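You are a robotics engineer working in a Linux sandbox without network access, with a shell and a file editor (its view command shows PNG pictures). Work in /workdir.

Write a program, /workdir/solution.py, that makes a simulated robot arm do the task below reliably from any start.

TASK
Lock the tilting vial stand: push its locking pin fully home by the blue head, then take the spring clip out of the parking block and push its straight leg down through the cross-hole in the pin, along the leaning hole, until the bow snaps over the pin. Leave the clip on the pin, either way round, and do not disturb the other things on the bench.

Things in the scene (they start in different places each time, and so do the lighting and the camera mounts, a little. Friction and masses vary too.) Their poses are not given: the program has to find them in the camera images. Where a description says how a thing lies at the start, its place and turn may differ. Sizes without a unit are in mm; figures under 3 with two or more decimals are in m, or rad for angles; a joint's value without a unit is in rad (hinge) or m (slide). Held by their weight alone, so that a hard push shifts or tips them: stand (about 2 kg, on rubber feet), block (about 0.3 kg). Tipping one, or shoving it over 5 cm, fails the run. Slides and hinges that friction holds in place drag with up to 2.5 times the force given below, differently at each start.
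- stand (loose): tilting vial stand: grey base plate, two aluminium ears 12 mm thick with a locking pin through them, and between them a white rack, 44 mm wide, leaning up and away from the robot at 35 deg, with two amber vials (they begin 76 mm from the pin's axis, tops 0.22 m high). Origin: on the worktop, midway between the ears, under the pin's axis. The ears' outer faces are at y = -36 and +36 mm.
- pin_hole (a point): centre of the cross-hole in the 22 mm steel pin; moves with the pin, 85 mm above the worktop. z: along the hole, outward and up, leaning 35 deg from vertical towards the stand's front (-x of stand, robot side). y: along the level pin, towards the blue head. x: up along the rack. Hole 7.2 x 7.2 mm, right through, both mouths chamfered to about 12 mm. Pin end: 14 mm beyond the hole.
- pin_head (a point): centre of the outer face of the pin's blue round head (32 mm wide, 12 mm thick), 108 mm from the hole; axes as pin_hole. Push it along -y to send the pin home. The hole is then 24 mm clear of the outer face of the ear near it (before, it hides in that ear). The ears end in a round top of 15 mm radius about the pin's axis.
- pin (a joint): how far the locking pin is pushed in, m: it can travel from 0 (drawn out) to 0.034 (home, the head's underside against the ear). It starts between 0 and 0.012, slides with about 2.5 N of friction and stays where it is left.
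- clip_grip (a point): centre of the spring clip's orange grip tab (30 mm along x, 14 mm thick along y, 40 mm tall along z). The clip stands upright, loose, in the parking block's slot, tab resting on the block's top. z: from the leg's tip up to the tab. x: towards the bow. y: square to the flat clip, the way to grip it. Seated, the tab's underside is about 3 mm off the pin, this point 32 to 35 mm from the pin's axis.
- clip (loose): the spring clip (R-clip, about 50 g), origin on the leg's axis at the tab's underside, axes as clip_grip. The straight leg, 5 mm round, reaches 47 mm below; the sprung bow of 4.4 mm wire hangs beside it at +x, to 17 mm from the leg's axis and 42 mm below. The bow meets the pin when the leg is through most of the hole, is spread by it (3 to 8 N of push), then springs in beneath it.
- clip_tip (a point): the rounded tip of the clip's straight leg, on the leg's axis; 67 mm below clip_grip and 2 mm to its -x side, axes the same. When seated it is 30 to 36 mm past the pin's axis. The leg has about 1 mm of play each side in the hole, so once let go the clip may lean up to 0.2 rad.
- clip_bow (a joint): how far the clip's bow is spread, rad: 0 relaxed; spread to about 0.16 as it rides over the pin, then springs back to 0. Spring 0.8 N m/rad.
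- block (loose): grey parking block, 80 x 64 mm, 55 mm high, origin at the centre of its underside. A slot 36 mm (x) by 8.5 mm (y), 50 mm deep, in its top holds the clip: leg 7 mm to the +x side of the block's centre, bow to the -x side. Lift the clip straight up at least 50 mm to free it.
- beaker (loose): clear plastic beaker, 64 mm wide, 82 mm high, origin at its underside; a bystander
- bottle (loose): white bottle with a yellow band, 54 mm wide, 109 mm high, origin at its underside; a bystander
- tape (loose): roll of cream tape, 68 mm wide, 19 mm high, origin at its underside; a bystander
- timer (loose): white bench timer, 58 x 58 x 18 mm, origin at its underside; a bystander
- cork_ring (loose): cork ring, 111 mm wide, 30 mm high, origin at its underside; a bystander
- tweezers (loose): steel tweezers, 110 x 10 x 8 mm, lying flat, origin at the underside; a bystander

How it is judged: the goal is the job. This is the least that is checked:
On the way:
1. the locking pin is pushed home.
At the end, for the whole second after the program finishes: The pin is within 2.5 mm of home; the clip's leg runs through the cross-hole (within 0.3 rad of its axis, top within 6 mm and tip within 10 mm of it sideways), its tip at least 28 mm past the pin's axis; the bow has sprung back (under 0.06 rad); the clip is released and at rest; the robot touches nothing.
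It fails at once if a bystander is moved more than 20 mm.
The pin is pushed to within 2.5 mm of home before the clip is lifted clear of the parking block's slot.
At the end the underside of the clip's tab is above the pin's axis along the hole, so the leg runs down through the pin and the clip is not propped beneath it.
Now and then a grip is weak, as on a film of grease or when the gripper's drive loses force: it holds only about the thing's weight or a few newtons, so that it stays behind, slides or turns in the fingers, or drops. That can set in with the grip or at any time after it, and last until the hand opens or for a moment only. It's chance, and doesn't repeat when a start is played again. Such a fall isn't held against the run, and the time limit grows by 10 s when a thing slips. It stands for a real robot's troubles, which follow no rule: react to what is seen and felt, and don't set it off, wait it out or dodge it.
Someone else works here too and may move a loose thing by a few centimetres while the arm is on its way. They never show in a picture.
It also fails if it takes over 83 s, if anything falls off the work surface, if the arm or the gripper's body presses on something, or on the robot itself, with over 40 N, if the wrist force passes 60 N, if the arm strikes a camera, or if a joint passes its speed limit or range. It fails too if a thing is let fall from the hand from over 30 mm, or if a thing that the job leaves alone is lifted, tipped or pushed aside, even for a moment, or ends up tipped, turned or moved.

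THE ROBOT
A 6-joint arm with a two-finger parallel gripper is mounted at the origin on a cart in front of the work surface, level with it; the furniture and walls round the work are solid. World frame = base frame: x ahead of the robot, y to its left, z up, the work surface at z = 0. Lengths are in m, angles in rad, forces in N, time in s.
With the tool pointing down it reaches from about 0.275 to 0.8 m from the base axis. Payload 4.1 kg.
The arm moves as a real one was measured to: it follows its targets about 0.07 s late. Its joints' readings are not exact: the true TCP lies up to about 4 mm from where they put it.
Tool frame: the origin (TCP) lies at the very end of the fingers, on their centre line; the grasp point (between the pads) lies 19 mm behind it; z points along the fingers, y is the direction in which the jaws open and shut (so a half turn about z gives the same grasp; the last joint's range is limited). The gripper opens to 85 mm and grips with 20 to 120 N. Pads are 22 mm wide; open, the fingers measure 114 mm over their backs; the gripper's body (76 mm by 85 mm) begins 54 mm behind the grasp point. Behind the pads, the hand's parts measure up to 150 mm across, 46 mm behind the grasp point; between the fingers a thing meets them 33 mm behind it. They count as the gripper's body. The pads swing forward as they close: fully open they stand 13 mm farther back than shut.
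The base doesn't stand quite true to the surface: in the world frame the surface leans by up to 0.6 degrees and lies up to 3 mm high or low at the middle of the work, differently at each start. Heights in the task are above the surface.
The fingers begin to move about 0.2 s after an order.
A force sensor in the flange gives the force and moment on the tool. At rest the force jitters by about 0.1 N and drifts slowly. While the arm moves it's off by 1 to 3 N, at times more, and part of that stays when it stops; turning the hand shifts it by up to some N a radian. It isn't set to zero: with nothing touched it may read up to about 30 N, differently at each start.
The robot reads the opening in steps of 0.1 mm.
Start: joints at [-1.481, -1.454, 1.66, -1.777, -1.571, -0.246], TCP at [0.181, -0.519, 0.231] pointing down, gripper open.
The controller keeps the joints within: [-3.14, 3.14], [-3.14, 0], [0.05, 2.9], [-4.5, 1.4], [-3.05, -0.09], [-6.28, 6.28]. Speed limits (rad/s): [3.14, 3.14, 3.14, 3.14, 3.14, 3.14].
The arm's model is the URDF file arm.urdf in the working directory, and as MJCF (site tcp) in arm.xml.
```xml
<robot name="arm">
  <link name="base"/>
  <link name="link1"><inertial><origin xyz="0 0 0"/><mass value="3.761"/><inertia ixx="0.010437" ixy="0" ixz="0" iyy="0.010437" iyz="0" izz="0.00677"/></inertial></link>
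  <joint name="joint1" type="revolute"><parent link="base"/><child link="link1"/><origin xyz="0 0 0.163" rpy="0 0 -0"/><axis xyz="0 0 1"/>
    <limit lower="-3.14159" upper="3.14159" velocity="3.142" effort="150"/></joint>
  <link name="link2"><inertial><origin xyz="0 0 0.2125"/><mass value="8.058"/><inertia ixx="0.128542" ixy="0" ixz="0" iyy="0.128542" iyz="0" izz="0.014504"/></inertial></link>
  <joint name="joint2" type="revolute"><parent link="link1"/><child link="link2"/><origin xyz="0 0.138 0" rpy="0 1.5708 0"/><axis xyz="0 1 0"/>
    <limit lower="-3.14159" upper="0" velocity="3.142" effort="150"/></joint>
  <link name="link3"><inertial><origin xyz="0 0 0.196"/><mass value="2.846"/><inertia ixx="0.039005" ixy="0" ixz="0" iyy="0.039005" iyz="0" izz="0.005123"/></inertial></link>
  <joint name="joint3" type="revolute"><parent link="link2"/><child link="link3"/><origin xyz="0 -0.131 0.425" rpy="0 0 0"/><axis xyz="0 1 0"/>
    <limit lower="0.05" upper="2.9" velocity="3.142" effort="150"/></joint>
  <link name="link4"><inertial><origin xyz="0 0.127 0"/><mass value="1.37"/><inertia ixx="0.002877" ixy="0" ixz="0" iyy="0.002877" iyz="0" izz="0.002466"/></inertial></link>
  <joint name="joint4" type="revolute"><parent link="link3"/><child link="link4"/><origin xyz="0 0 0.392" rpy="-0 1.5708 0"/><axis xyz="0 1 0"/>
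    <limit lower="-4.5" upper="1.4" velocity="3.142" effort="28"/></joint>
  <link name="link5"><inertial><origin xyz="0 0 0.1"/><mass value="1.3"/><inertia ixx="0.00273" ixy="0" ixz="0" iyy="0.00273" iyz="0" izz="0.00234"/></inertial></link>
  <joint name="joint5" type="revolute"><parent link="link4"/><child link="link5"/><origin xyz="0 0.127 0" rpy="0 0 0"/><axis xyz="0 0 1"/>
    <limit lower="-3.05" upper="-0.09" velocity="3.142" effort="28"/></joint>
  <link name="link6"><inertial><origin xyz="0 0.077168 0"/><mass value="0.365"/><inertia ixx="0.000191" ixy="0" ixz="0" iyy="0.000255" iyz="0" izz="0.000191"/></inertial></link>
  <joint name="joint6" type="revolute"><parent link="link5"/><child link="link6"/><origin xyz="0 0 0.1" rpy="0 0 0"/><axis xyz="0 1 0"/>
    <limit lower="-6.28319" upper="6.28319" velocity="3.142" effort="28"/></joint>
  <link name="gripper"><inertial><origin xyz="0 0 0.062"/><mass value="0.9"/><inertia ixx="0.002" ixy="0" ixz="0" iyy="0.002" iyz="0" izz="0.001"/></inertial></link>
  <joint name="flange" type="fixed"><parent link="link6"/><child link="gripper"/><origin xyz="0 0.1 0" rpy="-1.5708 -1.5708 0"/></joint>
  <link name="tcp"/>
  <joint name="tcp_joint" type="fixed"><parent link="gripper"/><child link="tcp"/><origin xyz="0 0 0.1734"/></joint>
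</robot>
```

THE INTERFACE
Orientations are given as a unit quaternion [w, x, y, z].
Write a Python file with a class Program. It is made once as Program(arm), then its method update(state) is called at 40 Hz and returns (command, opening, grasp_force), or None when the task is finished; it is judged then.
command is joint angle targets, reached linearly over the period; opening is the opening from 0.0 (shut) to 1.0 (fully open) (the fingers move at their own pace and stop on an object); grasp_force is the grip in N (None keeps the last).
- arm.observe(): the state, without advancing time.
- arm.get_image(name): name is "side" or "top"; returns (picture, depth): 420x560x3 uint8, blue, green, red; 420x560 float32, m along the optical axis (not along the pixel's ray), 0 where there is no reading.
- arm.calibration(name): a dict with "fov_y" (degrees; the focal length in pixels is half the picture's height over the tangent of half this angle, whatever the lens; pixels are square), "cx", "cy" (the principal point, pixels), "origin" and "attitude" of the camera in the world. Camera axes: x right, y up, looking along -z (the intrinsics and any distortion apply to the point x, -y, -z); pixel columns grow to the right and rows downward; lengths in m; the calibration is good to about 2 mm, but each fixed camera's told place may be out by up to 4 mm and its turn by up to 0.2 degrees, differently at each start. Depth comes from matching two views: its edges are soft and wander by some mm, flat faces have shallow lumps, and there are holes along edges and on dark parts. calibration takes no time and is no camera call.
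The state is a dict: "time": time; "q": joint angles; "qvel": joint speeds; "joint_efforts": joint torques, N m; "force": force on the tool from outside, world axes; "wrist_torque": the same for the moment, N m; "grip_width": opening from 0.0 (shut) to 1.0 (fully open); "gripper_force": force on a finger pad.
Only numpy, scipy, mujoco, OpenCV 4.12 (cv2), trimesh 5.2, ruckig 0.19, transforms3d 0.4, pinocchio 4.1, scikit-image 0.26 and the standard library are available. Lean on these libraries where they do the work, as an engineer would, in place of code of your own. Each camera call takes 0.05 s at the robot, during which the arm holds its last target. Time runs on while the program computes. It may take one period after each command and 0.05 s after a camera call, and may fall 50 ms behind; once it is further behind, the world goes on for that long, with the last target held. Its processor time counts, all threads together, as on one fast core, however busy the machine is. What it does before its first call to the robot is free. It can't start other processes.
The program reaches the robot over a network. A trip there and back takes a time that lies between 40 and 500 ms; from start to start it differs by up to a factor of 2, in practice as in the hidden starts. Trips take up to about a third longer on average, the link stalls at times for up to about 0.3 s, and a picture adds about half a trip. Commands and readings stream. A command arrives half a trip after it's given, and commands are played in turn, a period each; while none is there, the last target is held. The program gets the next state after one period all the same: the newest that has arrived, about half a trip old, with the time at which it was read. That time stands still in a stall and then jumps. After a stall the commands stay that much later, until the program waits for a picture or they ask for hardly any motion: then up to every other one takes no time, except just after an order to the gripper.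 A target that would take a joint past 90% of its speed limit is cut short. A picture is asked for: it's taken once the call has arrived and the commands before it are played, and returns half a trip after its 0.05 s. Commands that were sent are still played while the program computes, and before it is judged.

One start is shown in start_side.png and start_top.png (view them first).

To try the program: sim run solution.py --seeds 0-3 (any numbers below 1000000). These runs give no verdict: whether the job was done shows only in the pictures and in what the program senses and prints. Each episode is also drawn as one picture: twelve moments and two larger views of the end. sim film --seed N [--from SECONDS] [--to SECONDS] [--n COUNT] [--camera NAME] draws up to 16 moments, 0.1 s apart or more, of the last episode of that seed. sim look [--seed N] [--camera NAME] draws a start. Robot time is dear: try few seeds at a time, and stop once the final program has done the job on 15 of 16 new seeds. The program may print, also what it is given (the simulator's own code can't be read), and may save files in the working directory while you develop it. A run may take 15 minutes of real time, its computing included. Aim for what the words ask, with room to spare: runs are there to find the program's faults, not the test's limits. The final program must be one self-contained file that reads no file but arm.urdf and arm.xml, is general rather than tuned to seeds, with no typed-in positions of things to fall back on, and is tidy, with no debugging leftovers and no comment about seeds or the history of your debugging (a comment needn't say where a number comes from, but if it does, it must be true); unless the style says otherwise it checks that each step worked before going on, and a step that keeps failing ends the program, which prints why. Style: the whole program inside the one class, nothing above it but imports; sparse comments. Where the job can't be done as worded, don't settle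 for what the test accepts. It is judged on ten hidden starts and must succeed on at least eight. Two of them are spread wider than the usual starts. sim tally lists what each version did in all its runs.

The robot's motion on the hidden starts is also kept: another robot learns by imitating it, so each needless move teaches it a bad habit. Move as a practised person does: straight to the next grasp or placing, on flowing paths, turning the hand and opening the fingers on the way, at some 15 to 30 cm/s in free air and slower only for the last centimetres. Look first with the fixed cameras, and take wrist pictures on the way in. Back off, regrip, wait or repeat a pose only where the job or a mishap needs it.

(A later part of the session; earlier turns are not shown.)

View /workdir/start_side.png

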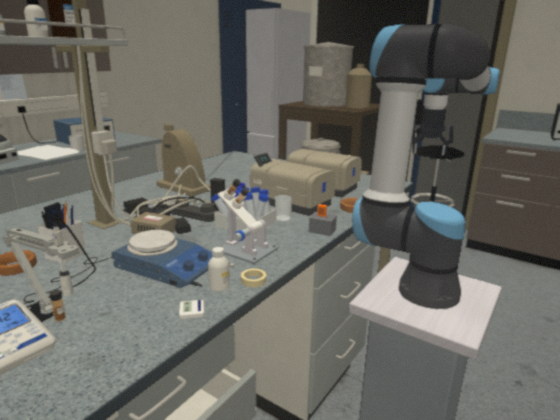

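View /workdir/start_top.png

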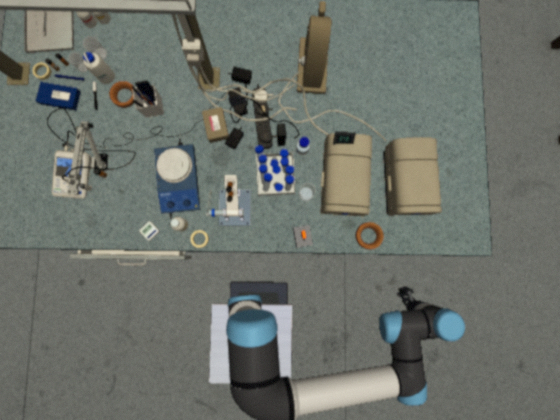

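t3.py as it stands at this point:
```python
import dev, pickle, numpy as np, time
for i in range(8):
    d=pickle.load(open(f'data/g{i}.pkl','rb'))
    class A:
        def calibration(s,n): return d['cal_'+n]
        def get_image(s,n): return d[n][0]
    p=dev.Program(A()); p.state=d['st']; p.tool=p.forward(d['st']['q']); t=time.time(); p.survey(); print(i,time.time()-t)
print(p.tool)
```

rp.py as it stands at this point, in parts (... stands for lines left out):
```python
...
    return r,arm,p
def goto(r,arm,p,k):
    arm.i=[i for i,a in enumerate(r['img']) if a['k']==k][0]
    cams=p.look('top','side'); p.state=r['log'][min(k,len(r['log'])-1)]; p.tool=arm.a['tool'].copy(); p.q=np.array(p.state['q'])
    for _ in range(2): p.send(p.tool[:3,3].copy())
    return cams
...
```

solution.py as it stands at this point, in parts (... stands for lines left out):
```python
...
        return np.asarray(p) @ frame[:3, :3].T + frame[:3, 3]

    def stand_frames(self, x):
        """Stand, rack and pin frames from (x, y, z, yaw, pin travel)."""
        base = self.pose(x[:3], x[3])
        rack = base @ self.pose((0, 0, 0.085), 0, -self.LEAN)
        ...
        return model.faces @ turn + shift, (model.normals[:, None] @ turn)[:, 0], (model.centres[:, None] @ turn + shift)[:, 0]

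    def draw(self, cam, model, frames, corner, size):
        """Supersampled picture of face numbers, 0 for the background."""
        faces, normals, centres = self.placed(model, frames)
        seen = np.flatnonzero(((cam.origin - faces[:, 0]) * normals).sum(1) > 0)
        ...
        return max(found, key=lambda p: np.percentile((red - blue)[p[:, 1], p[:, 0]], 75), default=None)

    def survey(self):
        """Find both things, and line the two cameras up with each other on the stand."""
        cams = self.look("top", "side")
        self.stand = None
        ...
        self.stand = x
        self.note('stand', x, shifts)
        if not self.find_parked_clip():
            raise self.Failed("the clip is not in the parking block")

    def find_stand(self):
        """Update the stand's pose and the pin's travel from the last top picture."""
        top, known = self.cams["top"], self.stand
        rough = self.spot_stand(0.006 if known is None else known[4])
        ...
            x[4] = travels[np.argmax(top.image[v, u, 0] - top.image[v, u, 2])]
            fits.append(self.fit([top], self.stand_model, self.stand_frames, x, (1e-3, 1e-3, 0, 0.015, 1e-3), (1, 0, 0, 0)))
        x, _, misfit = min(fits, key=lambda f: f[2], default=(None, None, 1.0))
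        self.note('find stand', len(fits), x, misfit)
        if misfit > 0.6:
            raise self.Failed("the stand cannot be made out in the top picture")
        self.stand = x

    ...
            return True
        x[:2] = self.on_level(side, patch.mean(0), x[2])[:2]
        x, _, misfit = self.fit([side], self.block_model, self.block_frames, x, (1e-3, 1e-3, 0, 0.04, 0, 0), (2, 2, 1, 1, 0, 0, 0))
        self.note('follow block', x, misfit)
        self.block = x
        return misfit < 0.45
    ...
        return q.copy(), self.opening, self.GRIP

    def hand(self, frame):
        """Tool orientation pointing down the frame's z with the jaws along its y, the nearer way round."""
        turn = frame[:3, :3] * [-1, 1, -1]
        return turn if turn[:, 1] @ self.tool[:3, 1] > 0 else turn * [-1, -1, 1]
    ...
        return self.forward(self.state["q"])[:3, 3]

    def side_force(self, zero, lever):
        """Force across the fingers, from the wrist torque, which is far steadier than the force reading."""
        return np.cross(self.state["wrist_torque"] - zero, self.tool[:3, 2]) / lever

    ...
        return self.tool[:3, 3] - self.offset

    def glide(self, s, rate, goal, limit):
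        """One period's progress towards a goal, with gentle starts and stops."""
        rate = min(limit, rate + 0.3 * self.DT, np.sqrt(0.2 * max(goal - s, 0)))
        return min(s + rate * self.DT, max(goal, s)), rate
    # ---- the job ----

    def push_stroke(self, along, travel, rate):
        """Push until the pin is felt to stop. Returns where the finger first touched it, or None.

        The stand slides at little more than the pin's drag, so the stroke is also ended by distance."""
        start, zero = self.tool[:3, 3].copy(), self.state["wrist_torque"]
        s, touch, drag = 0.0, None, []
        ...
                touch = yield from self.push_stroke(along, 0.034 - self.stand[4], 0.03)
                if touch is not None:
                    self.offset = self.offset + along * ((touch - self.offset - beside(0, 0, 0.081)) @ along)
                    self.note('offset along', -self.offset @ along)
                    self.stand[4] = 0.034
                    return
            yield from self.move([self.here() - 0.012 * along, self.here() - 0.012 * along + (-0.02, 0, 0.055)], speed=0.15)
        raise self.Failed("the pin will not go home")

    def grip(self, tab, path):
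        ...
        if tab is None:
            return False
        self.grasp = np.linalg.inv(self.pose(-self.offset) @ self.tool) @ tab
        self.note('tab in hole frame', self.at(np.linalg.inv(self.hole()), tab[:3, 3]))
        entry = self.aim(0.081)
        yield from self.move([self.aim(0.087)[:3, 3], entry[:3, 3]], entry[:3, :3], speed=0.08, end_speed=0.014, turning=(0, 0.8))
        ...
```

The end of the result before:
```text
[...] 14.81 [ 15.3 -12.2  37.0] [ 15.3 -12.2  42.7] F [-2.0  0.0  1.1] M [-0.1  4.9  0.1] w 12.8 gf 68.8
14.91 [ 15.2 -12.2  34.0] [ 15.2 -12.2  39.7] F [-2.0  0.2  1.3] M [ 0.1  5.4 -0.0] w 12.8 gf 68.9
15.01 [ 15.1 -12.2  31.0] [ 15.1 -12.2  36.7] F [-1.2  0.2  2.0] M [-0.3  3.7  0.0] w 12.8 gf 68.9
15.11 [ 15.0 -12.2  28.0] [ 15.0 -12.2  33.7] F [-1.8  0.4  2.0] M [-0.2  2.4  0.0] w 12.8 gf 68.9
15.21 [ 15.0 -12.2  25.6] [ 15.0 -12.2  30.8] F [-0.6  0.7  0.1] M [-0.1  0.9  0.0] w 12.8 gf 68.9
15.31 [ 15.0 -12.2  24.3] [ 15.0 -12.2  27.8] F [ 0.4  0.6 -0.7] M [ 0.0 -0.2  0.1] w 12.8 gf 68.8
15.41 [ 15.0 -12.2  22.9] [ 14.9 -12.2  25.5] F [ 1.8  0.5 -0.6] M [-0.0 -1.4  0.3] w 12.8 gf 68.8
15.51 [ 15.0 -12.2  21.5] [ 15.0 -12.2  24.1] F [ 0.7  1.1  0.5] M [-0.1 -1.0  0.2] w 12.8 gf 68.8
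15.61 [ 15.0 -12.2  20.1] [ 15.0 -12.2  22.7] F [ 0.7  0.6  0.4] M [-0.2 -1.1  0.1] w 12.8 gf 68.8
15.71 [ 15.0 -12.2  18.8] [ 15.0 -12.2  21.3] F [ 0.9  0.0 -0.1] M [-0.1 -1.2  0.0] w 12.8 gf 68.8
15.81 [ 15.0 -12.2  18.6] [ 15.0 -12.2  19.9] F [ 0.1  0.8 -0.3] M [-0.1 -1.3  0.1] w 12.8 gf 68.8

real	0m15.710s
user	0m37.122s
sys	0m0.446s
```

```bash
cd /workdir; cp solution.py old1.py; cat > solution.py <<'E'
from itertools import product
from types import SimpleNamespace

import cv2
import mujoco
import numpy as np
from ruckig import InputParameter, Ruckig, Trajectory
from scipy.interpolate import BSpline
from scipy.sparse import coo_matrix
from scipy.spatial.transform import Rotation, Slerp


class Program:
    """Push the stand's pin home, then lock it with the spring clip.

    Poses come from fitting drawn models to the pictures and are kept as the cameras see them;
    `offset` carries them over to where the joint readings put them. Steps are generators of commands.
    """

    DT = 0.025
    SUB = 5                 # supersampling of the drawn models
    LEAN = np.radians(35)
    TRAVEL = 0.034
    HOME = 0.0325           # least seen travel that counts as home
    STANDOFF = 0.025        # head's face to the TCP: the shank showing through the head, plus a finger
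    HOVER, ENTRY, SEAT, SEATED = 0.093, 0.082, 0.0325, 0.037    # heights of the tab along the hole
    OPEN = 0.5
    GRIP = 70.0

    class Failed(Exception):
        pass

    def __init__(self, arm):
        cv2.setNumThreads(1)
        self.arm = arm
        self.mj = mujoco.MjModel.from_xml_path("arm.xml")
        self.data = mujoco.MjData(self.mj)
        self.build_models()
        self.cams = {}
        self.stand = None
        self.vivid = 0.0
        self.offset = np.zeros(3)
        self.opening = 1.0
        self.script = self.job()

    def update(self, state):
        self.state = state
        try:
            return next(self.script, None)
        except self.Failed as reason:
            print("Stopped:", reason)
            return None

    def note(self, *a):
        pass

    # ---- geometry ----

    @staticmethod
    def pose(p=(0, 0, 0), yaw=0.0, pitch=0.0):
        c, s, cp, sp = np.cos(yaw), np.sin(yaw), np.cos(pitch), np.sin(pitch)
        return np.array([[c * cp, -s, c * sp, p[0]], [s * cp, c, s * sp, p[1]], [-sp, 0, cp, p[2]], [0, 0, 0, 1.0]])

    @staticmethod
    def at(frame, p):
        return np.asarray(p) @ frame[:3, :3].T + frame[:3, 3]

    def stand_frames(self, x):
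        """Stand, rack and pin frames from (x, y, z, yaw, pin travel)."""
        base = self.pose(x[:3], x[3])
        rack = base @ self.pose((0, 0, 0.085), 0, -self.LEAN)
        return [base, rack, rack @ self.pose((0, -x[4], 0))]

    def block_frames(self, x):
        """Tab and block frames from the tab's (x, y, z, yaw) and the block's shift and turn under it."""
        tab = self.pose(x[:3], x[3])
        return [tab, tab @ self.pose((x[4], 0, -0.075), x[5])]

    def hole(self):
        return self.stand_frames(self.stand)[2] @ self.pose((0, -0.026, 0))

    def depth_in_hole(self, tab):
        """Height of the tab along the hole if the leg is well inside it, else None."""
        clip = np.linalg.inv(self.hole()) @ tab
        top, tip = self.at(clip, [(-0.002, 0, -0.02), (-0.002, 0, -0.067)])
        mouth = top + (tip - top) * (top[2] - 0.011) / (top[2] - tip[2])
        return clip[2, 3] if tip[2] < 0.002 and clip[2, 2] > 0.9 and np.linalg.norm(mouth[:2]) < 0.008 else None

    # ---- models of the things, in mm ----

    @staticmethod
    def prism(a, b):
        """Faces, outward normals and centre of the solid between two rings of points."""
        n = len(a)
        faces = [[a[i], a[(i + 1) % n], b[(i + 1) % n], b[i]] for i in range(n)] + [list(a), list(b)]
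        faces = np.array([f + f[-1:] * (12 - len(f)) for f in faces]) / 1000
        centre = np.vstack([a, b]).mean(0) / 1000
        normals = np.cross(faces[:, 1] - faces[:, 0], faces[:, 2] - faces[:, 1])
        normals *= ((faces[:, 0] - centre) * normals).sum(1, keepdims=True)
        return faces, normals / np.linalg.norm(normals, axis=1, keepdims=True), centre

    def slab(self, rim, z0, z1):
        return self.prism(np.c_[rim, [z0] * len(rim)], np.c_[rim, [z1] * len(rim)])

    def box(self, x0, x1, y0, y1, z0, z1):
        return self.slab([(x0, y0), (x1, y0), (x1, y1), (x0, y1)], z0, z1)

    def rod(self, a, b, radius, sides=12):
        a, b = np.array(a, float), np.array(b, float)
        axis = (b - a) / np.linalg.norm(b - a)
        u = np.cross(axis, [0, 1, 0] if abs(axis[1]) < 0.9 else [0, 0, 1])
        step = 2 * np.pi / sides
        t = np.arange(sides)[:, None] * step
        ring = radius * np.sqrt(step / np.sin(step)) * (np.cos(t) * u + np.sin(t) * np.cross(axis, u))
        return self.prism(a + ring, b + ring)

    @staticmethod
    def assemble(parts, tint=np.eye(3), softness=0.8):
        """Parts are (frame index, material, layer, solid), drawn by layer and then far centres first."""
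        frame, material, layer, solids = zip(*parts)
        faces, normals, centres = zip(*solids)
        counts = [len(f) for f in faces]
        names, material = np.unique(material, return_inverse=True)
        return SimpleNamespace(
            faces=np.concatenate(faces), normals=np.concatenate(normals), centres=np.repeat(centres, counts, 0),
            frame=np.repeat(frame, counts), material=np.repeat(material, counts), layer=np.repeat(layer, counts),
            names=names, tint=np.float32(tint), softness=softness)

    def build_models(self):
        box, rod = self.box, self.rod

        def shaft(y0, y1, radius):
            return rod((0, y0, 0), (0, y1, 0), radius)

        stand = [(0, "plate", 0, box(-46, 102, -66, 66, 3, 8.5)),
                 (0, "alu", 2, box(78, 103, -28, 28, 8.5, 15)), (0, "alu", 3, box(85, 96.6, -12.7, 12.7, 15, 135)),
                 (1, "rack", 4, box(0, 155, -22, 22, -1.4, 3.9)), (1, "rack", 5, shaft(-22, 22, 13.3)),
                 (2, "pin", 4, shaft(-40, 0, 11)), (2, "pin", 5, shaft(36, 70, 11)),
                 (2, "head", 5, shaft(70, 82, 16)), (2, "pin", 5, shaft(82, 92, 11))]
        stand += [(0, "bolt", 1, rod((x, y, 8.5), (x, y, 9.5), 6, 6)) for x in (-35.3, 95.5) for y in (-52.3, 52.3)]
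        for y in (-36, 24):
            stand += [(0, "alu", 2, box(-24.6, 24.6, y, y + 12, 8.5, 25.4)),
                      (0, "alu", 3, box(-15, 15, y, y + 12, 25.4, 85)), (1, "ear", 5, shaft(y, y + 12, 15))]
        for x in (92, 130):
            stand += [(1, "cup", 6, rod((x, 0, 4), (x, 0, 22), 14.4, 8)),
                      (1, "vial", 7, rod((x, 0, 22), (x, 0, 59), 9.3, 8)),
                      (1, "cap", 8, rod((x, 0, 59), (x, 0, 72), 9.6, 8))]
        self.stand_model = self.assemble(stand)

        half = np.array([(14.5, -5), (14.5, 5), (13, 6.5), (-13, 6.5)])
        tab = (0, "tab", 2, self.slab(np.vstack([half, -half]), -19.5, 19.5))
        self.block_model = self.assemble([tab, (1, "block", 0, box(-40, 40, -32, 32, 0, 55)),
                                          (1, "slot", 1, box(-18, 18, -4.2, 4.2, 54.9, 55))])

        # Off the block the tab is told by its hue, with little weight on brightness.
        tint = np.array([[0.05, 0.05, 0.05], [0, -0.5, 0.5], [-0.35, 0.35, 0]]).T
        self.tab_model = self.assemble([tab], tint, 0.9)
        # A centre far out along the jaws' axis draws just the nearer finger over the tab.
        finger = [box(-10.5, 10.5, 0, 7, -38, 0), box(-8, 8, 7, 9, -38, -3), box(-12, 12, 9, 18, -55, -32)]
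        hand = [(f, "hand", 2, (faces, normals, (0, 0.3, 0))) for f in (2, 3) for faces, normals, _ in finger]
        self.held_model = self.assemble([tab, (1, "hand", 0, box(-18, 18, -35, 35, -70, -50))] + hand, tint, 0.9)

    # ---- model fitting ----

    def look(self, *names):
        for name in names:
            image, depth = self.arm.get_image(name)
            image = image.astype(np.float32)
            if name not in self.cams:
                cal = self.arm.calibration(name)
                self.cams[name] = SimpleNamespace(
                    origin=np.array(cal["origin"]), centre=np.array([cal["cx"], cal["cy"]]), first=image,
                    focal=len(image) / 2 / np.tan(np.radians(cal["fov_y"]) / 2),
                    axes=Rotation.from_quat(cal["attitude"], scalar_first=True).as_matrix() * [1, -1, -1])
            cam = self.cams[name]
            blue, green, red = cv2.split(image)
            cam.image, cam.depth = image, depth
            cam.orange = (red > 2 * blue + 30) & (green < 0.75 * red) & (green > 0.25 * red)

    @staticmethod
    def project(cam, points):
        local = (points - cam.origin) @ cam.axes
        return cam.centre + cam.focal * local[..., :2] / local[..., 2:]

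    def sample(self, cam, picture, points):
        uv = np.clip(np.rint(self.project(cam, points)), 0, np.array(picture.shape[1::-1]) - 1).astype(int)
        return picture[uv[..., 1], uv[..., 0]]

    @staticmethod
    def rays(cam, uv):
        xy = (uv - cam.centre) / cam.focal
        return np.concatenate([xy, np.ones_like(xy[..., :1])], -1) @ cam.axes.T

    def on_level(self, cam, uv, z):
        ray = self.rays(cam, uv)
        return cam.origin + ray * (z - cam.origin[2]) / ray[..., 2:]

    def cloud(self, cam, mask=True):
        """Pixels of a mask that lie within the arm's reach, and their world points."""
        v, u = np.nonzero(mask & (cam.depth > 0))
        uv = np.c_[u, v]
        points = cam.origin + self.rays(cam, uv) * cam.depth[v, u, None]
        near = np.linalg.norm(points[:, :2], axis=1) < 0.9
        return uv[near], points[near]

    @staticmethod
    def placed(model, frames):
        frames = np.array(frames)[model.frame]
        turn, shift = frames[:, :3, :3].transpose(0, 2, 1), frames[:, None, :3, 3]
        normals, centres = model.normals[:, None] @ turn, model.centres[:, None] @ turn + shift
        return model.faces @ turn + shift, normals[:, 0], centres[:, 0]

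    def draw(self, cam, model, frames, corner, size):
        """Supersampled picture of face numbers, 0 for the background."""
        faces, normals, centres = self.placed(model, frames)
        seen = np.flatnonzero(((cam.origin - faces[:, 0]) * normals).sum(1) > 0)
        seen = seen[np.lexsort((centres[seen] @ (cam.origin - frames[0][:3, 3]), model.layer[seen]))]
        outlines = np.rint(((self.project(cam, faces[seen]) - corner + 0.5) * self.SUB - 0.5) * 16).astype(np.int32)
        labels = np.zeros((size[1] * self.SUB, size[0] * self.SUB), np.uint8)
        for face, outline in zip(seen.tolist(), outlines):
            cv2.fillConvexPoly(labels, outline, face + 1, cv2.LINE_8, 4)
        return labels

    def overlap(self, cams, model, frames):
        """How well the visible part of the drawn tab matches the orange round it, from 0 to 1."""
        is_tab = np.r_[0, model.names[model.material] == "tab"].astype(np.float32)
        both = either = 1e-6
        for cam in cams:
            u, v = corner = np.rint(self.project(cam, frames[0][:3, 3])).astype(int) - 12
            labels = self.draw(cam, model, frames, corner, (25, 25))
            drawn = cv2.resize(is_tab[labels], (25, 25), interpolation=cv2.INTER_AREA)
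            seen = cam.orange[v:v + 25, u:u + 25]
            both += np.minimum(drawn, seen).sum()
            either += np.maximum(drawn, seen).sum()
        return both / either

    def compare(self, cam, model, frames, x, steps, blur):
        """Normal equations of a picture's misfit, in x and in a pixel shift; the colours are solved for."""
        faces, normals, _ = self.placed(model, frames(x))
        uv = self.project(cam, faces).reshape(-1, 2)
        u, v = corner = np.maximum(uv.min(0).astype(int) - 6, 0)
        w, h = size = np.minimum(uv.max(0).astype(int) + 8, cam.image.shape[1::-1]) - corner
        image = cam.image[v:v + h, u:u + w] @ model.tint
        if blur:
            image = cv2.GaussianBlur(image, (0, 0), blur)
        sigma = np.hypot(model.softness, blur)

        # Each material's colour is linear in the face normal; the background is carried in from outside.
        shading = np.zeros((len(normals), len(model.names), 4), np.float32)
        shading[np.arange(len(normals)), model.material] = np.c_[np.ones(len(normals)), normals]
        shading = shading.reshape(len(normals), -1)
        labels = self.draw(cam, model, frames(x), corner, size)
        rows, cols = np.nonzero(labels)
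        pixel, share = rows // self.SUB * w + cols // self.SUB, np.full(len(rows), self.SUB ** -2.0, np.float32)
        cover = coo_matrix((share, (pixel, labels[rows, cols] - 1)), (h * w, len(normals)))
        basis = cv2.GaussianBlur((cover @ shading).reshape(h, w, -1), (0, 0), sigma)
        alpha = basis[..., ::4].sum(2, keepdims=True)
        outside = np.exp(-alpha / 0.03) + 1e-12
        behind = (cv2.GaussianBlur(image * outside, (0, 0), 1.5 + blur)
                  / cv2.GaussianBlur(outside, (0, 0), 1.5 + blur)[..., None])
        used = alpha[..., 0] > 0.02
        basis, front = basis[used], (image - (1 - alpha) * behind)[used]
        ridge = np.diag(np.tile([1e-3, 0.3, 0.3, 0.3], len(model.names)))
        weight = np.ones((len(front), 1), np.float32)
        for _ in range(2):
            solver = np.linalg.solve((basis * weight).T @ basis + ridge, (basis * weight).T)
            colours = solver @ front
            misfit = front - basis @ colours
            weight = 1 / (1 + (misfit ** 2).mean(1, keepdims=True) / 100)
        palette = np.float32(np.vstack([np.zeros(4), np.c_[shading @ colours, np.ones(len(shading))]]))

        def picture(labels):
            layer = cv2.resize(np.take(palette, labels, 0), (w, h), interpolation=cv2.INTER_AREA)
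            return cv2.GaussianBlur(layer, (0, 0), sigma)

        changes = [(picture(self.draw(cam, model, frames(x + d), corner, size))
                    - picture(self.draw(cam, model, frames(x - d), corner, size))) / 2
                   for d in np.diag(steps) if d.any()]
        changes += np.gradient(-picture(labels), axis=(1, 0))
        slopes = np.array([(c[..., :3] - c[..., 3:] * behind)[used] for c in changes])
        scale = np.sqrt(weight) / 30
        slopes = ((slopes - basis @ (solver @ slopes)) * scale).reshape(len(slopes), -1)
        return slopes @ slopes.T, slopes @ (misfit * scale).ravel(), 1 - weight.mean()

    def fit(self, cams, model, frames, x, steps, blurs, spread=1.0, slack=1e-3):
        """Coarse-to-fine Gauss-Newton fit. Returns the parameters, each camera's pixel shift and the misfit.

        A parameter whose step is 0 stays fixed; `spread` and `slack` are priors on the parameters and shifts."""
        x, steps = np.array(x, float), np.array(steps, float)
        free = steps > 0
        n = free.sum()
        prior = np.r_[np.broadcast_to(spread, len(x))[free] / steps[free], [slack] * 2 * len(cams)] ** -2.0
        total = np.zeros(len(prior))
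        for blur in blurs:
            hessian, pull, misfit = np.diag(prior), -prior * total, 0.0
            for i, cam in enumerate(cams):
                rows = np.r_[:n, n + 2 * i, n + 2 * i + 1]
                shifted = SimpleNamespace(**{**vars(cam), "centre": cam.centre + total[rows[-2:]]})
                a, b, c = self.compare(shifted, model, frames, x, steps, blur)
                hessian[np.ix_(rows, rows)] += a
                pull[rows] += b
                misfit += c / len(cams)
            step = np.linalg.solve(hessian, pull)
            step /= max(1, np.abs(step).max() / 5)
            total += step
            x[free] += step[:n] * steps[free]
            if not blur and np.abs(step).max() < 0.25:
                break
        return x, total[n:].reshape(-1, 2), misfit

    # ---- finding things ----

    def survey(self):
        """Find both things, and line the two cameras up with each other on the stand."""
        self.look("top", "side")
        self.find_stand()
        cams = list(self.cams.values())
        self.stand, shifts, _ = self.fit(cams, self.stand_model, self.stand_frames, self.stand,
                                         (1e-3, 1e-3, 1e-3, 0.015, 0), (2, 2, 1, 0, 0, 0), (1, 1, 0.003, 1, 1), 1.0)
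        for cam, shift in zip(cams, shifts):
            cam.centre = cam.centre + shift
        self.note('stand', self.stand, shifts)
        if not self.find_parked_clip():
            raise self.Failed("the clip is not in the parking block")
        blue, _, red = self.sample(cams[0], cams[0].image, self.block[:3] + (0, 0, 0.02))
        self.vivid = 0.6 * (red - blue)

    def spot_stand(self, z, travel):
        """Rough stand pose: the blue pixel and the turn that best explain the top camera's depth."""
        cam = self.cams["top"]
        uv, points = self.cloud(cam, cam.image[..., 0] > 1.5 * cam.image[..., 2] + 25)
        heads = self.on_level(cam, uv[abs(points[:, 2] - 0.09) < 0.03], 0.095)
        heads[:, 2] = z
        rack = self.stand_frames(np.zeros(5))[1]
        marks = np.vstack([
            self.at(rack, list(product((0.03, 0.045, 0.15), (-0.012, 0.012), (0.004,)))),
            self.at(rack, list(product((0.092, 0.13), (0,), (0.05, 0.065)))),
            [(0, y, 0.097) for y in (-0.028, -0.014, 0, 0.014, 0.028, 0.04)],
            [(-0.033, y, 0.01) for y in (-0.05, -0.025, 0, 0.025, 0.05)],
            list(product((0.04, 0.07), (-0.05, 0.06), (0.01,)))])
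        head = np.array([0, 0.076 - travel, 0])
        best, found = 0.022, None
        for yaw in np.radians(np.arange(-60, 61, 3)):
            turn = self.pose(yaw=yaw)
            points = heads[:, None] + self.at(turn, marks - head)
            depth = self.sample(cam, cam.depth, points)
            error = np.where(depth > 0, abs(depth - (points - cam.origin) @ cam.axes[:, 2]), 0.02)
            cost = np.minimum(error, 0.04).mean(1)
            if cost.min(initial=1) < best:
                best, found = cost.min(), np.r_[heads[cost.argmin()] - self.at(turn, head), yaw, travel]
        return found

    def find_stand(self):
        """Update the stand's pose and the pin's travel from the last top picture."""
        top, known = self.cams["top"], self.stand
        starts = [] if known is None else [known]
        rough = self.spot_stand(0, 0.006) if known is None else self.spot_stand(known[2], known[4])
        if rough is not None and (known is None or np.linalg.norm((rough - known)[:4] * (1, 1, 0, 0.1)) > 0.014):
            starts.append(rough)
        fits, travels = [], np.arange(0, 0.035, 0.002)
        for x in starts:
            x = self.fit([top], self.stand_model, self.stand_frames, x, (1e-3, 1e-3, 0, 0.015, 0), (2, 1))[0]
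            heads = self.at(self.stand_frames(x)[1], [(0, 0.076 - t, 0.005) for t in travels])
            x[4] = travels[np.argmax(self.sample(top, top.image, heads) @ (1, 0, -1))]
            fits.append(self.fit([top], self.stand_model, self.stand_frames, x,
                                 (1e-3, 1e-3, 0, 0.015, 1e-3), (1, 0, 0, 0, 0)))
        x, _, misfit = min(fits, key=lambda f: f[2], default=(None, None, 1.0))
        self.note('find stand', len(fits), None if x is None else x.copy(), misfit)
        if misfit > 0.6:
            raise self.Failed("the stand cannot be made out in the top picture")
        x[4] = self.TRAVEL if x[4] > self.HOME else max(x[4], 0)
        self.stand = x

    def spot_tab(self, cam, low, high, near=None):
        """Pixels of the most vivid orange patch of the tab's size between two heights, or None."""
        uv, points = self.cloud(cam, cam.orange)
        keep = (points[:, 2] > low) & (points[:, 2] < high)
        if near is not None:
            keep &= np.linalg.norm(points - near, axis=1) < 0.09
        marked = np.zeros(cam.orange.shape, np.uint8)
        marked[uv[keep, 1], uv[keep, 0]] = 1
        count, patches, stats, _ = cv2.connectedComponentsWithStats(cv2.dilate(marked, np.ones((5, 5))) & cam.orange)
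        best, found = self.vivid, None
        for i in range(1, count):
            if stats[i, cv2.CC_STAT_AREA] >= 15 and stats[i, 2:4].max() < 22:
                vivid = np.percentile(cam.image[patches == i] @ (-1, 0, 1), 85)
                if vivid > best:
                    best, found = vivid, np.argwhere(patches == i)[:, ::-1]
        return found

    def find_parked_clip(self):
        top, side = self.cams.values()
        patch = self.spot_tab(top, 0.06, 0.12)
        if patch is None:
            return False
        points = self.on_level(top, patch, self.stand[2] + 0.09)
        along = np.linalg.eigh(np.cov(points[:, :2].T))[1][:, 1]
        x = np.r_[points.mean(0)[:2], self.stand[2] + 0.075, np.arctan2(along[1], along[0]), 0, 0]
        cams = [top] if self.spot_tab(side, 0.05, 0.12, x[:3]) is None else [top, side]
        x, _, misfit = self.fit(cams, self.block_model, self.block_frames, x, (1e-3, 1e-3, 1e-3, 0.04, 1e-3, 0.04),
                                (2, 1, 1, 0, 0, 0, 0), (1, 1, 0.004, 1, 0.01, 0.05), 0.3)
        if x[4] < 0:  # the bow hangs on the side of the block's centre
            x[3:5] = x[3] + np.pi, -x[4]
        self.block = x
        self.note('block', x, len(cams), misfit, self.overlap([top], self.block_model, self.block_frames(x)))
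        return self.overlap([top], self.block_model, self.block_frames(x)) > 0.6

    def follow_block(self):
        """Check the parked clip from the side while the hand hides it from above. False if it is not seen."""
        side, x = self.cams["side"], self.block.copy()
        patch = self.spot_tab(side, 0.05, 0.12, x[:3])
        if patch is None:
            return False
        if np.linalg.norm(patch.mean(0) - self.project(side, x[:3])) > 1.5:
            x[:2] = self.on_level(side, patch.mean(0), x[2])[:2]
        x, _, misfit = self.fit([side], self.block_model, self.block_frames, x, (1e-3, 1e-3, 0, 0.04, 1e-3, 0),
                                (2, 2, 1, 1, 0, 0, 0), (1, 1, 1, 1, 0.003, 1))
        self.note('follow block', x, x - self.block, misfit, self.overlap([side], self.block_model, self.block_frames(x)))
        if np.linalg.norm(x[:2] - self.block[:2]) > 0.005 or abs(x[3] - self.block[3]) > 0.1:
            self.block = x
        return self.overlap([side], self.block_model, self.block_frames(x)) > 0.6

    def find_held_clip(self):
        """Update `grasp`, the tab's pose in the hand. Returns how far it slid and turned, or None if it is gone."""
        cams, tool = list(self.cams.values()), self.seen_tool()
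        jaw, pads = self.pose((0, self.state["grip_width"] * 0.0425, 0)), np.array([0, 0, -0.01])
        gripped = self.pose(-pads) @ self.grasp

        def frames(x):
            hand = tool @ self.pose(x[:3])
            tab = hand @ self.pose(pads + (x[3], 0, x[4]), 0, x[5]) @ gripped
            return [tab, hand, hand @ jaw, hand @ self.pose(yaw=np.pi) @ jaw]

        def settle(x, turn_step=0.04, blurs=(3, 2, 2, 1, 1, 0, 0, 0, 0)):
            return self.fit(cams, self.held_model, frames, x, (1e-3,) * 5 + (turn_step,), blurs,
                            (0.005, 0.005, 0.005, 0.01, 0.01, 0.3))[0]

        def match(x):
            return self.overlap(cams, self.held_model, frames(x))

        if not self.holding() or self.spot_tab(cams[0], 0.06, 0.3, tool[:3, 3]) is None:
            return None
        x = settle(np.zeros(6))
        self.note('held', x.copy(), match(x))
        if match(x) < 0.55 or abs(x[5]) > 0.1 or abs(x[4]) > 0.012:
            slips = product((-0.006, 0, 0.006), np.arange(-0.03, 0.017, 0.005), np.arange(-0.9, 0.91, 0.15))
            x = max(x, settle(max((np.r_[0, 0, 0, slip] for slip in slips), key=match), blurs=(2, 1, 1, 0, 0, 0, 0)), key=match)
            self.note('held again', x.copy(), match(x))
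        if abs(x[5]) < 0.09:
            x = settle(np.r_[x[:5], 0], 0, (0, 0, 0))
        if match(x) < 0.35:
            raise self.Failed("the clip cannot be made out in the hand")
        before, self.grasp = self.grasp, np.linalg.inv(tool) @ frames(x)[0]
        self.note('tab in hole frame', self.at(np.linalg.inv(self.hole()), frames(x)[0][:3, 3]))
        return np.linalg.norm((self.grasp - before)[:3, 3]), abs(x[5])

    def find_pinned_clip(self):
        """The tab's pose if the clip stands in the cross-hole, else None."""
        cams, hole = list(self.cams.values()), self.hole()
        if self.spot_tab(cams[0], 0.07, 0.2, hole[:3, 3]) is None:
            return None

        def frames(x):
            return [hole @ self.pose(x[:3], 0, x[3])]

        starts = [(h * lean, 0, h, lean) for h in np.arange(0.033, 0.08, 0.005) for lean in (-0.2, -0.1, 0, 0.1)]
        x = max(starts, key=lambda x: self.overlap(cams, self.tab_model, frames(x)))
        x = self.fit(cams, self.tab_model, frames, x, (1e-3, 1e-3, 1e-3, 0.04), (2, 1, 0, 0, 0, 0))[0]
        self.note('pinned', x, self.overlap(cams, self.tab_model, frames(x)))
        inside = self.depth_in_hole(frames(x)[0]) is not None
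        return frames(x)[0] if inside and self.overlap(cams, self.tab_model, frames(x)) > 0.4 else None

    def find_fallen_clip(self):
        """The tab's pose with the clip lying on a face or an edge; the wire shows as a change from the first pictures."""
        top, side = self.cams.values()
        patch = self.spot_tab(top, -0.02, 0.1)
        if patch is None:
            raise self.Failed("the clip is nowhere to be seen")
        mask = np.zeros_like(top.orange)
        mask[patch[:, 1], patch[:, 0]] = True
        height = max(np.median(self.cloud(top, mask)[1][:, 2]) - 0.007, self.stand[2] + 0.007)
        centre = self.on_level(top, patch.mean(0), height)
        beside = self.spot_tab(side, -0.03, 0.12, centre)
        cams = [top] if beside is None else [top, side]
        if beside is not None:
            points = self.on_level(top, patch.mean(0), np.arange(-0.005, 0.09, 0.001)[:, None])
            centre = points[np.linalg.norm(self.project(side, points) - beside.mean(0), axis=1).argmin()]
        changes = [cv2.GaussianBlur(abs(cam.image - cam.first).mean(2), (0, 0), 0.6).clip(0, 25) for cam in cams]
        wire = list(product((-0.002, 0.012), (0,), np.arange(-0.06, -0.028, 0.003)))

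        def frames(x):
            return [self.pose(x[:3], x[3], np.pi / 2) @ self.pose(yaw=x[4])]

        def score(x):
            shown = [self.sample(cam, change, self.at(frames(x)[0], wire)).mean() for cam, change in zip(cams, changes)]
            return self.overlap(cams, self.tab_model, frames(x)) + np.mean(shown) / 50

        found = []
        for roll in np.arange(4) * np.pi / 2:
            x = max((np.r_[centre, yaw, roll] for yaw in np.arange(0, 2 * np.pi, 0.15)), key=score)
            found.append(self.fit(cams, self.tab_model, frames, x, (1e-3, 1e-3, 1e-3, 0.04, 0), (1, 0, 0, 0),
                                  (1, 1, 0.004, 0.1, 1))[0])
            self.note('fallen', found[-1], score(found[-1]), self.overlap(cams, self.tab_model, frames(found[-1])))
        tab = frames(max(found, key=score))
        if self.overlap([top], self.tab_model, tab) < 0.55:
            raise self.Failed("the fallen clip does not lie flat")
        return tab[0]

    # ---- motion ----

    def forward(self, q):
        self.data.qpos[:] = q
        mujoco.mj_kinematics(self.mj, self.data)
        tool = np.eye(4)
        tool[:3, :3], tool[:3, 3] = self.data.site_xmat[0].reshape(3, 3), self.data.site_xpos[0]
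        return tool

    def send(self, p, turn=None):
        """The command that puts the tool at a position and orientation."""
        self.tool[:3, 3] = p
        if turn is not None:
            self.tool[:3, :3] = turn
        jacobian = np.zeros((6, 6))
        for _ in range(3):
            now = self.forward(self.q)
            mujoco.mj_comPos(self.mj, self.data)
            mujoco.mj_jacSite(self.mj, self.data, jacobian[:3], jacobian[3:], 0)
            error = np.r_[p - now[:3, 3], cv2.Rodrigues(self.tool[:3, :3] @ now[:3, :3].T)[0].ravel()]
            self.q = self.q + np.linalg.solve(jacobian.T @ jacobian + 1e-6 * np.eye(6), jacobian.T @ error)
        if (self.q < self.mj.jnt_range[:, 0] + 0.03).any() or (self.q > self.mj.jnt_range[:, 1] - 0.03).any():
            raise self.Failed("the pose is beyond the arm's joints")
        return self.q, self.opening, self.GRIP

    def seen_tool(self):
        return self.pose(-self.offset) @ self.tool

    def here(self):
        return self.tool[:3, 3] - self.offset

    def felt(self):
        return self.forward(self.state["q"])[:3, 3]

    def hand(self, frame):
        """Tool orientation pointing down the frame's z with the jaws along its y, the nearer way round."""
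        turn = frame[:3, :3] * [-1, 1, -1]
        return turn if turn[:, 1] @ self.tool[:3, 1] > 0 else turn * [-1, -1, 1]

    def side_force(self, zero, lever):
        """Force across the fingers, from the wrist torque, which is far steadier than the force reading."""
        return np.cross(self.state["wrist_torque"] - zero, self.tool[:3, 2]) / lever

    def holding(self):
        return self.opening == 0 and self.state["grip_width"] > 0.1

    def wait(self, done, seconds):
        for _ in range(round(seconds / self.DT)):
            if done():
                break
            yield self.send(self.tool[:3, 3])
        return done()

    def move(self, points, turn=None, speed=0.28, end_speed=0.0, turning=(0.0, 1.0), opening=None, abort=None):
        """Flow along the spline that the points control. Brakes and returns False on a bump or on `abort`.

        The hand turns over the share `turning` of the way; `opening` is (share of the way, new opening)."""
        points = np.vstack([self.tool[:3, 3], np.array(points) + self.offset])
        degree = min(2, len(points) - 1)
        knots = np.r_[[0] * degree, np.linspace(0, 1, len(points) - degree + 1), [1] * degree]
        path = BSpline(knots, points, degree)(np.linspace(0, 1, 600))
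        arc = np.r_[0, np.cumsum(np.linalg.norm(np.diff(path, axis=0), axis=1) + 1e-9)]
        ends = Rotation.from_matrix([self.tool[:3, :3], self.tool[:3, :3] if turn is None else turn])
        slerp, share = Slerp([0, 1], ends), turning[1] - turning[0]
        speed = min(speed, arc[-1] * share / ((ends[0].inv() * ends[1]).magnitude() + 1e-6))
        plan, profile = InputParameter(1), Trajectory(1)
        plan.current_position, plan.target_position = [0.0], [arc[-1]]
        plan.target_velocity = [min(end_speed, speed)]
        plan.max_velocity, plan.max_acceleration, plan.max_jerk = [speed], [0.7], [5.0]
        Ruckig(1).calculate(plan, profile)

        def command(s):
            u = np.clip((s / arc[-1] - turning[0]) / share, 0, 1)
            return self.send([np.interp(s, arc, c) for c in path.T], slerp(u * u * (3 - 2 * u)).as_matrix())

        zero = self.state["force"]
        for t in np.linspace(0, profile.duration, max(1, round(profile.duration / self.DT)) + 1)[1:]:
            (s,), (rate,), _ = profile.at_time(t)
            if opening and s >= opening[0] * arc[-1]:
                self.opening = opening[1]
            yield command(s)
            zero = zero + 0.05 * (self.state["force"] - zero)
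            if np.linalg.norm(self.state["force"] - zero) > 20 or abort and abort():
                for rate in np.arange(rate, 0, -1.5 * self.DT):
                    s += rate * self.DT
                    yield command(s)
                self.note('aborted')
                return False
        return True

    def travel(self, points, turn=None, **how):
        """A move through what should be free air."""
        if not (yield from self.move(points, turn, **how)):
            raise self.Failed("the hand ran into something")

    def glide(self, s, rate, goal, limit):
        """One period's progress towards a goal, with gentle starts and stops."""
        rate = min(limit, rate + 0.3 * self.DT, np.sqrt(0.2 * max(goal - s, 0)))
        return min(s + rate * self.DT, max(goal, s)), rate

    # ---- the pin ----

    def push_stroke(self, along, travel, rate):
        """Push until the pin is felt to stop. Returns where the finger first touched it, or None.

        The stand slides at little more than the pin's drag, so the stroke is also ended by distance."""
        start, zero = self.tool[:3, 3].copy(), self.state["wrist_torque"]
        s, touch, drag = 0.0, None, []
        for _ in range(240):
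            reached, force = (self.felt() - start) @ along, -self.side_force(zero, 0.26) @ along
            if touch is None:
                goal = min(0.032, reached + 0.012, max(reached + travel, 0.004))
                if force > 1.2 and reached > 0:
                    touch = reached - 0.0005
                elif reached > 0.031:
                    return None
            else:
                home = touch + travel
                goal = np.clip(reached + 0.0012, home + 0.0005, home + 0.003)
                if reached < home - 0.002:
                    goal = min(goal, reached + 0.012)
                    drag.append(force)
                elif force > np.median(drag or [6.5]) + 0.8:
                    self.note('push', touch, home, reached, np.median(drag or [0]), force)
                    return start + touch * along
                if reached > home + 0.002 or force > 20:
                    return None
            s, rate = self.glide(s, rate, goal, 0.035)
            yield self.send(start + s * along)
        return None

    def push_pin(self):
        def beside(clearance, x, z):
            return self.at(self.stand_frames(self.stand)[0], (x, 0.082 + self.STANDOFF + clearance - self.stand[4], z))

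        def slant():
            return self.hand(self.pose(yaw=self.stand[3], pitch=-np.radians(28)))

        front = self.at(self.stand_frames(self.stand)[0], (-0.1, -0.04, 0.21))
        yield from self.travel([front, beside(0.02, -0.05, 0.19), beside(0.02, -0.02, 0.135)], slant(),
                               turning=(0, 0.8), opening=(0.1, 0.0))
        for _ in range(4):
            self.look("top")
            self.find_stand()
            if self.stand[4] == self.TRAVEL:
                return
            path = [beside(0.021, -0.012, 0.12), beside(0.021, 0.002, 0.081), beside(0.014, 0.002, 0.081)]
            if np.linalg.norm((path[0] - self.here())[:2]) > 0.02:
                path.insert(0, beside(0.021, -0.02, 0.14))
            along = -self.hole()[:3, 1]
            if (yield from self.move(path, slant(), speed=0.15, end_speed=0.03, turning=(0, 0.7))):
                touch = yield from self.push_stroke(along, self.TRAVEL - self.stand[4], 0.03)
                if touch is not None:
                    self.offset = self.offset + along * ((touch - self.offset - beside(0, 0, 0.081)) @ along)
                    self.note('offset along', -self.offset @ along)
                    self.stand[4] = self.TRAVEL
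                    return
            back = self.here() - 0.012 * along
            yield from self.travel([back, back + (-0.02, 0, 0.055)], speed=0.15)
        raise self.Failed("the pin will not go home")

    def way_from_pin(self):
        """Control points that lead off the pin's head and across in front of the vials."""
        base = self.stand_frames(self.stand)[0]
        back = self.here() + 0.012 * base[:3, 1]
        return [back + (0, 0, 0.008), back - 0.04 * base[:3, 0] + (0, 0, 0.09), self.at(base, (-0.05, -0.07, 0.18))]

    # ---- the clip ----

    def close_on(self, tab):
        self.opening = 0.0
        width = 0.014 if abs(tab[:3, 1] @ self.tool[:3, 1]) > 0.7 else 0.03
        closed = yield from self.wait(lambda: self.state["grip_width"] * 0.085 < width + 0.0015, 1.5)
        yield from self.wait(lambda: self.state["gripper_force"] > 0.5 * self.GRIP, 0.15)
        self.grasp = np.linalg.inv(self.seen_tool()) @ tab
        self.note('grip', self.state["grip_width"] * 85, self.state["gripper_force"])
        return closed and self.state["grip_width"] * 0.085 > width - 0.004

    def let_go(self):
        width = self.state["grip_width"]
        self.opening = max(self.OPEN, width + 0.25)
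        if not (yield from self.wait(lambda: self.state["grip_width"] > width + 0.1, 2.0)):
            raise self.Failed("the hand will not open")

    def take_parked_clip(self, via, just_seen):
        """Grip the tab in the block; a last look from the side catches a block that was moved."""
        tab = self.block_frames(self.block)[0]
        yield from self.travel(via + [self.at(tab, (0, 0, 0.045))], self.hand(tab), turning=(0.25, 0.9),
                               opening=(0.25, self.OPEN))
        yield from self.wait(lambda: self.state["grip_width"] > self.OPEN - 0.1, 1.0)
        self.look("side")
        if not self.follow_block() and not just_seen:
            return False
        tab = self.block_frames(self.block)[0]
        path = [self.at(tab, (0, 0, z)) for z in (0.042, 0.025, -0.003)]
        if not (yield from self.move(path, self.hand(tab), speed=0.12, turning=(0, 0.6))):
            return False
        return (yield from self.close_on(tab))

    def take_fallen_clip(self, tab):
        """Grip the lying tab from its sides, the hand leaning back from the leg as far as there is room."""
        heading = np.arctan2(tab[1, 2], tab[0, 2])
        floor = tab[2, 3] - (0.007 if abs(tab[2, 1]) > 0.7 else 0.015)
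        points = self.cloud(self.cams["top"])[1]
        points = points[(points[:, 2] > floor + 0.022) & (np.linalg.norm(points - tab[:3, 3], axis=1) > 0.035)]

        def approach(lean):
            return self.pose(np.r_[(tab[:3, 3] - 0.003 * tab[:3, 2])[:2], floor + 0.011 * np.sin(lean)], heading, lean)

        def clashes(lean):
            count = 0
            for lift in (0, 0.04, 0.08):
                x, y, z = self.at(np.linalg.inv(approach(lean)), points - (0, 0, lift)).T
                fingers = (z > 0) & (z < 0.1) & (abs(x) < 0.022) & (abs(y) < np.minimum(0.045 + 0.55 * z, 0.08))
                count += (fingers | (z > 0.068) & (z < 0.33) & (np.hypot(x, y) < 0.052)).sum()
            return count

        lean = next((lean for lean in np.radians((45, 35, 25, 15)) if clashes(lean) < 10), None)
        self.note('lean', lean, [clashes(lean) for lean in np.radians((45, 35, 25, 15))])
        if lean is None:
            raise self.Failed("there is no room for the hand round the fallen clip")
        frame, down = approach(lean), np.array([0, 0, -1.0])
        path = [frame[:3, 3] - down * z for z in (0.24, 0.1, 0.01)]
        yield from self.travel(path, self.hand(frame), end_speed=0.012, turning=(0, 0.7), opening=(0, 0.6))
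        start, zero = self.tool[:3, 3].copy(), self.state["force"]
        for s in np.arange(0, 0.024, 0.012 * self.DT):
            yield self.send(start + min(s, (self.felt() - start) @ down + 0.0035) * down)
            if (zero - self.state["force"]) @ down > 6:
                self.offset[2] = self.felt()[2] - frame[2, 3] + 0.003
                break
        self.note('floor', s, self.offset)
        yield from self.move([frame[:3, 3] - 0.001 * down], speed=0.03)
        return (yield from self.close_on(tab))

    def aim(self, height):
        """Tool pose that holds the leg on the hole's axis, the tab at a height along it, the hand clear of the rack."""
        hole = self.hole()
        clear = 1.6 * hole[:3, 0] + 3 * hole[:3, 1]
        poses = [hole @ self.pose(yaw=yaw) @ self.pose((0.002, 0, height)) @ np.linalg.inv(self.grasp)
                 for yaw in (0, np.pi)]
        return max(poses, key=lambda p: p[:3, 1] @ self.tool[:3, 1] + p[:3, 2] @ clear)

    def carry(self):
        """Lift the clip straight up and bring it over the hole. False if it is lost on the way."""
        hover, here = self.aim(self.HOVER), self.here()
        path = [here + (0, 0, 0.06), np.r_[here[:2], 0.185], self.aim(self.HOVER + 0.045)[:3, 3], hover[:3, 3]]
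        return (yield from self.move(path, hover[:3, :3], turning=(0.28, 0.9), abort=lambda: not self.holding()))

    def insert_stroke(self, height, rate=0.0):
        """Slide the clip down the hole from a height to its seat, giving way sideways, until there or blocked."""
        down = -self.hole()[:3, 2]
        start, torque, force = self.tool[:3, 3].copy(), self.state["wrist_torque"], self.state["force"]
        s, aside, resistance, stroke = 0.0, np.zeros(3), 0.0, height - self.SEAT
        for _ in range(320):
            moved = self.felt() - start
            reached = moved @ down
            resistance += 0.5 * ((force - self.state["force"]) @ down - resistance)
            if reached > stroke - 0.001 or resistance > (10 if reached > stroke - 0.003 else 18) or not self.holding():
                break
            push = self.side_force(torque, 0.31)
            if np.linalg.norm(push) > 1.0:
                target = moved + push * 5e-5
                aside += 0.25 * (target - (target @ down) * down - aside)
            inside = height - s > 0.039 and height - reached < 0.072 and resistance < 6
            limit = 0.035 if inside else 0.016
            s, rate = self.glide(s, rate, min(stroke, reached + 0.3 * limit), limit)
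            yield self.send(start + aside + s * down)
        self.note('stroke end', height - reached, resistance, aside @ self.hole()[:3, :3])
        if resistance > 10:
            yield from self.move([self.felt() - self.offset + 0.0005 * -down], speed=0.05)

    def regrip_in_hole(self, tab):
        """With the open hand near the pin, take a fresh grip on a clip that stands in the hole."""
        path = [tab[:3, 3] - 0.003 * self.hole()[:3, 2]]
        if self.depth_in_hole(tab) + 0.025 < (self.here() - self.hole()[:3, 3]) @ self.hole()[:3, 2]:
            path.insert(0, self.at(tab, (0, 0, 0.03)))
        return (yield from self.move(path, speed=0.1)) and (yield from self.close_on(tab))

    def fit_clip(self):
        """Get the held clip seated, judging by the pictures after each stroke. False if it is lost."""
        for _ in range(8):
            self.look("top", "side")
            self.find_stand()
            slip = self.find_held_clip()
            if slip is None:
                return False
            tab = self.seen_tool() @ self.grasp
            height = self.depth_in_hole(tab)
            if height is not None and height < self.SEATED:
                return True
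            if height is not None:
                if slip[0] > 0.003:
                    yield from self.let_go()
                    if not (yield from self.regrip_in_hole(tab)):
                        return False
                yield from self.insert_stroke(height)
                continue
            hole = self.hole()
            short = self.HOVER - (tab[:3, 3] - hole[:3, 3]) @ hole[:3, 2]
            if short > 0.011 or slip[1] > 0.2:
                hover = self.aim(self.HOVER)
                yield from self.move([self.here() + (max(short, 0) + 0.01) * hole[:3, 2], hover[:3, 3]], hover[:3, :3],
                                     speed=0.1, turning=(0.5, 1))
                continue
            entry = self.aim(self.ENTRY)
            yield from self.move([self.aim(self.ENTRY + 0.005)[:3, 3], entry[:3, 3]], entry[:3, :3],
                                 speed=0.08, end_speed=0.016, turning=(0, 0.8))
            yield from self.insert_stroke(self.ENTRY, 0.016)
        raise self.Failed("the clip will not go down the hole")

    def release(self):
        """Let go, draw back and look. Returns the tab's pose if the clip stands in the hole."""
        yield from self.let_go()
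        yield from self.travel([self.here() - 0.06 * self.tool[:3, 2]], speed=0.2)
        self.look("top", "side")
        self.find_stand()
        return self.find_pinned_clip()

    def fetch_again(self, rest):
        """After a miss or a slip: find the clip, wherever it is now, and take it. Returns where it was."""
        here, tab = self.here(), self.block_frames(self.block)[0]
        if self.was_parked and np.linalg.norm((here - tab[:3, 3])[:2]) < 0.06:
            self.was_parked = False
            self.opening = self.OPEN
            if (yield from self.take_parked_clip([], False)):
                return (yield from self.carry())
            here = self.here()
        self.opening = self.OPEN
        out = here - 0.06 * self.tool[:3, 2]
        yield from self.travel([out, np.r_[out[:2], rest[2, 3]], rest[:3, 3]], self.hand(self.pose(yaw=self.block[3])),
                               turning=(0.3, 1))
        self.look("top", "side")
        self.find_stand()
        tab = self.find_pinned_clip()
        if tab is not None:
            path = [self.at(tab, (0, 0, 0.14)), self.at(tab, (0, 0, 0.05))]
            yield from self.travel(path, self.hand(self.hole()), turning=(0, 0.8))
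            return (yield from self.regrip_in_hole(tab))
        if self.find_parked_clip():
            taken = yield from self.take_parked_clip([self.block[:3] + (0, 0, 0.13)], True)
        else:
            taken = yield from self.take_fallen_clip(self.find_fallen_clip())
        return taken and (yield from self.carry())

    def job(self):
        self.q = np.array(self.state["q"])
        self.tool = self.forward(self.q)
        rest = self.tool.copy()
        self.survey()
        yield from self.push_pin()
        taken = yield from self.take_parked_clip(self.way_from_pin() + [self.block[:3] + (0, 0, 0.11)], False)
        self.was_parked = taken
        held = taken and (yield from self.carry())
        for _ in range(5):
            tab = None
            if held and (yield from self.fit_clip()):
                tab = yield from self.release()
            if tab is None:
                held = yield from self.fetch_again(rest)
            elif self.depth_in_hole(tab) > self.SEATED:
                held = yield from self.regrip_in_hole(tab)
            else:
                break
        else:
            raise self.Failed("the clip could not be put on the pin")
        if self.stand[4] < self.TRAVEL:
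            yield from self.push_pin()
            yield from self.travel(self.way_from_pin()[:2])
        print("Done: the pin is home and the clip is seated on it.")
E
python - <<'E'
s=open('/workdir/rp.py').read()
s=s.replace("cams=p.look('top','side');","p.look('top','side'); cams=list(p.cams.values());")
open('/workdir/rp.py','w').write(s)
E
export OMP_NUM_THREADS=1 OPENBLAS_NUM_THREADS=1; python t3.py | grep -v find; python t5.py 97606 35118 37409 74890 >/dev/null && sim run dev.py --seeds 3-6
```

```text
0.00 stand [ 0.4788  0.088  -0.0012  0.1458  0.0093] [ 0.2314 -0.8078  0.3492  0.6592]
0.00 block [ 0.4543 -0.2265  0.0711 -2.7466  0.0051 -0.0056] 2 0.1664 0.7593
0 0.6507904529571533
0.00 stand [ 0.5667  0.1043 -0.002   0.2225  0.0009] [-1.3349  0.6285  0.596  -0.7065]
0.00 block [ 0.4545 -0.2176  0.0722  2.9159  0.0058 -0.0052] 2 0.161 0.813
1 0.6212680339813232
0.00 stand [ 0.4803  0.0581 -0.0024 -0.2124  0.0068] [0.5067 0.1149 0.0112 0.282 ]
0.00 block [ 0.474  -0.1678  0.0695  2.8743  0.0041  0.028 ] 2 0.1711 0.806
2 0.6933987140655518
0.00 stand [ 0.5272  0.1076 -0.0019  0.0326  0.0038] [ 0.2775 -0.0455 -0.2617 -1.3627]
0.00 block [ 0.4548 -0.1948  0.0699  2.9968  0.005   0.0288] 2 0.2177 0.7594
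3 0.6086747646331787
0.00 stand [ 0.4449  0.0454 -0.0037 -0.2065  0.0048] [-0.609   0.9836  0.656  -1.8678]
0.00 block [ 0.5342 -0.184   0.067  -2.5119  0.0043  0.0002] 2 0.2666 0.703
4 0.6135354042053223
0.00 stand [ 0.4478  0.0104 -0.0038 -0.121   0.0103] [ 0.4236 -0.2989  0.3053 -1.2812]
0.00 block [ 0.4076 -0.2751  0.0661  2.7905  0.0056  0.0201] 2 0.2626 0.661
5 0.5221107006072998
0.00 stand [0.5094 0.0507 0.0005 0.0295 0.004 ] [ 0.3191 -0.084   0.0151 -1.5157]
0.00 block [ 0.4809 -0.2213  0.0731 -2.6481  0.0049  0.013 ] 2 0.1655 0.5967
Traceback (most recent call last):
  File "/workdir/t3.py", line 7, in <module>
    p=dev.Program(A()); p.state=d['st']; p.tool=p.forward(d['st']['q']); t=time.time(); p.survey(); print(i,time.time()-t)
                                                                                        ~~~~~~~~^^
  File "/workdir/solution.py", line 324, in survey
    raise self.Failed("the clip is not in the parking block")
sol.Program.Failed: the clip is not in the parking block
Traceback (most recent call last):
  File "/workdir/t5.py", line 14, in <module>
    a,R=fits[0]; print(n,R[0],R[2]); fr=a[2](R[0]); out.append(overlay(p,cams,a[1],fr,fr[0][:3,3]))
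        ~~~~^^^
IndexError: list index out of range
```

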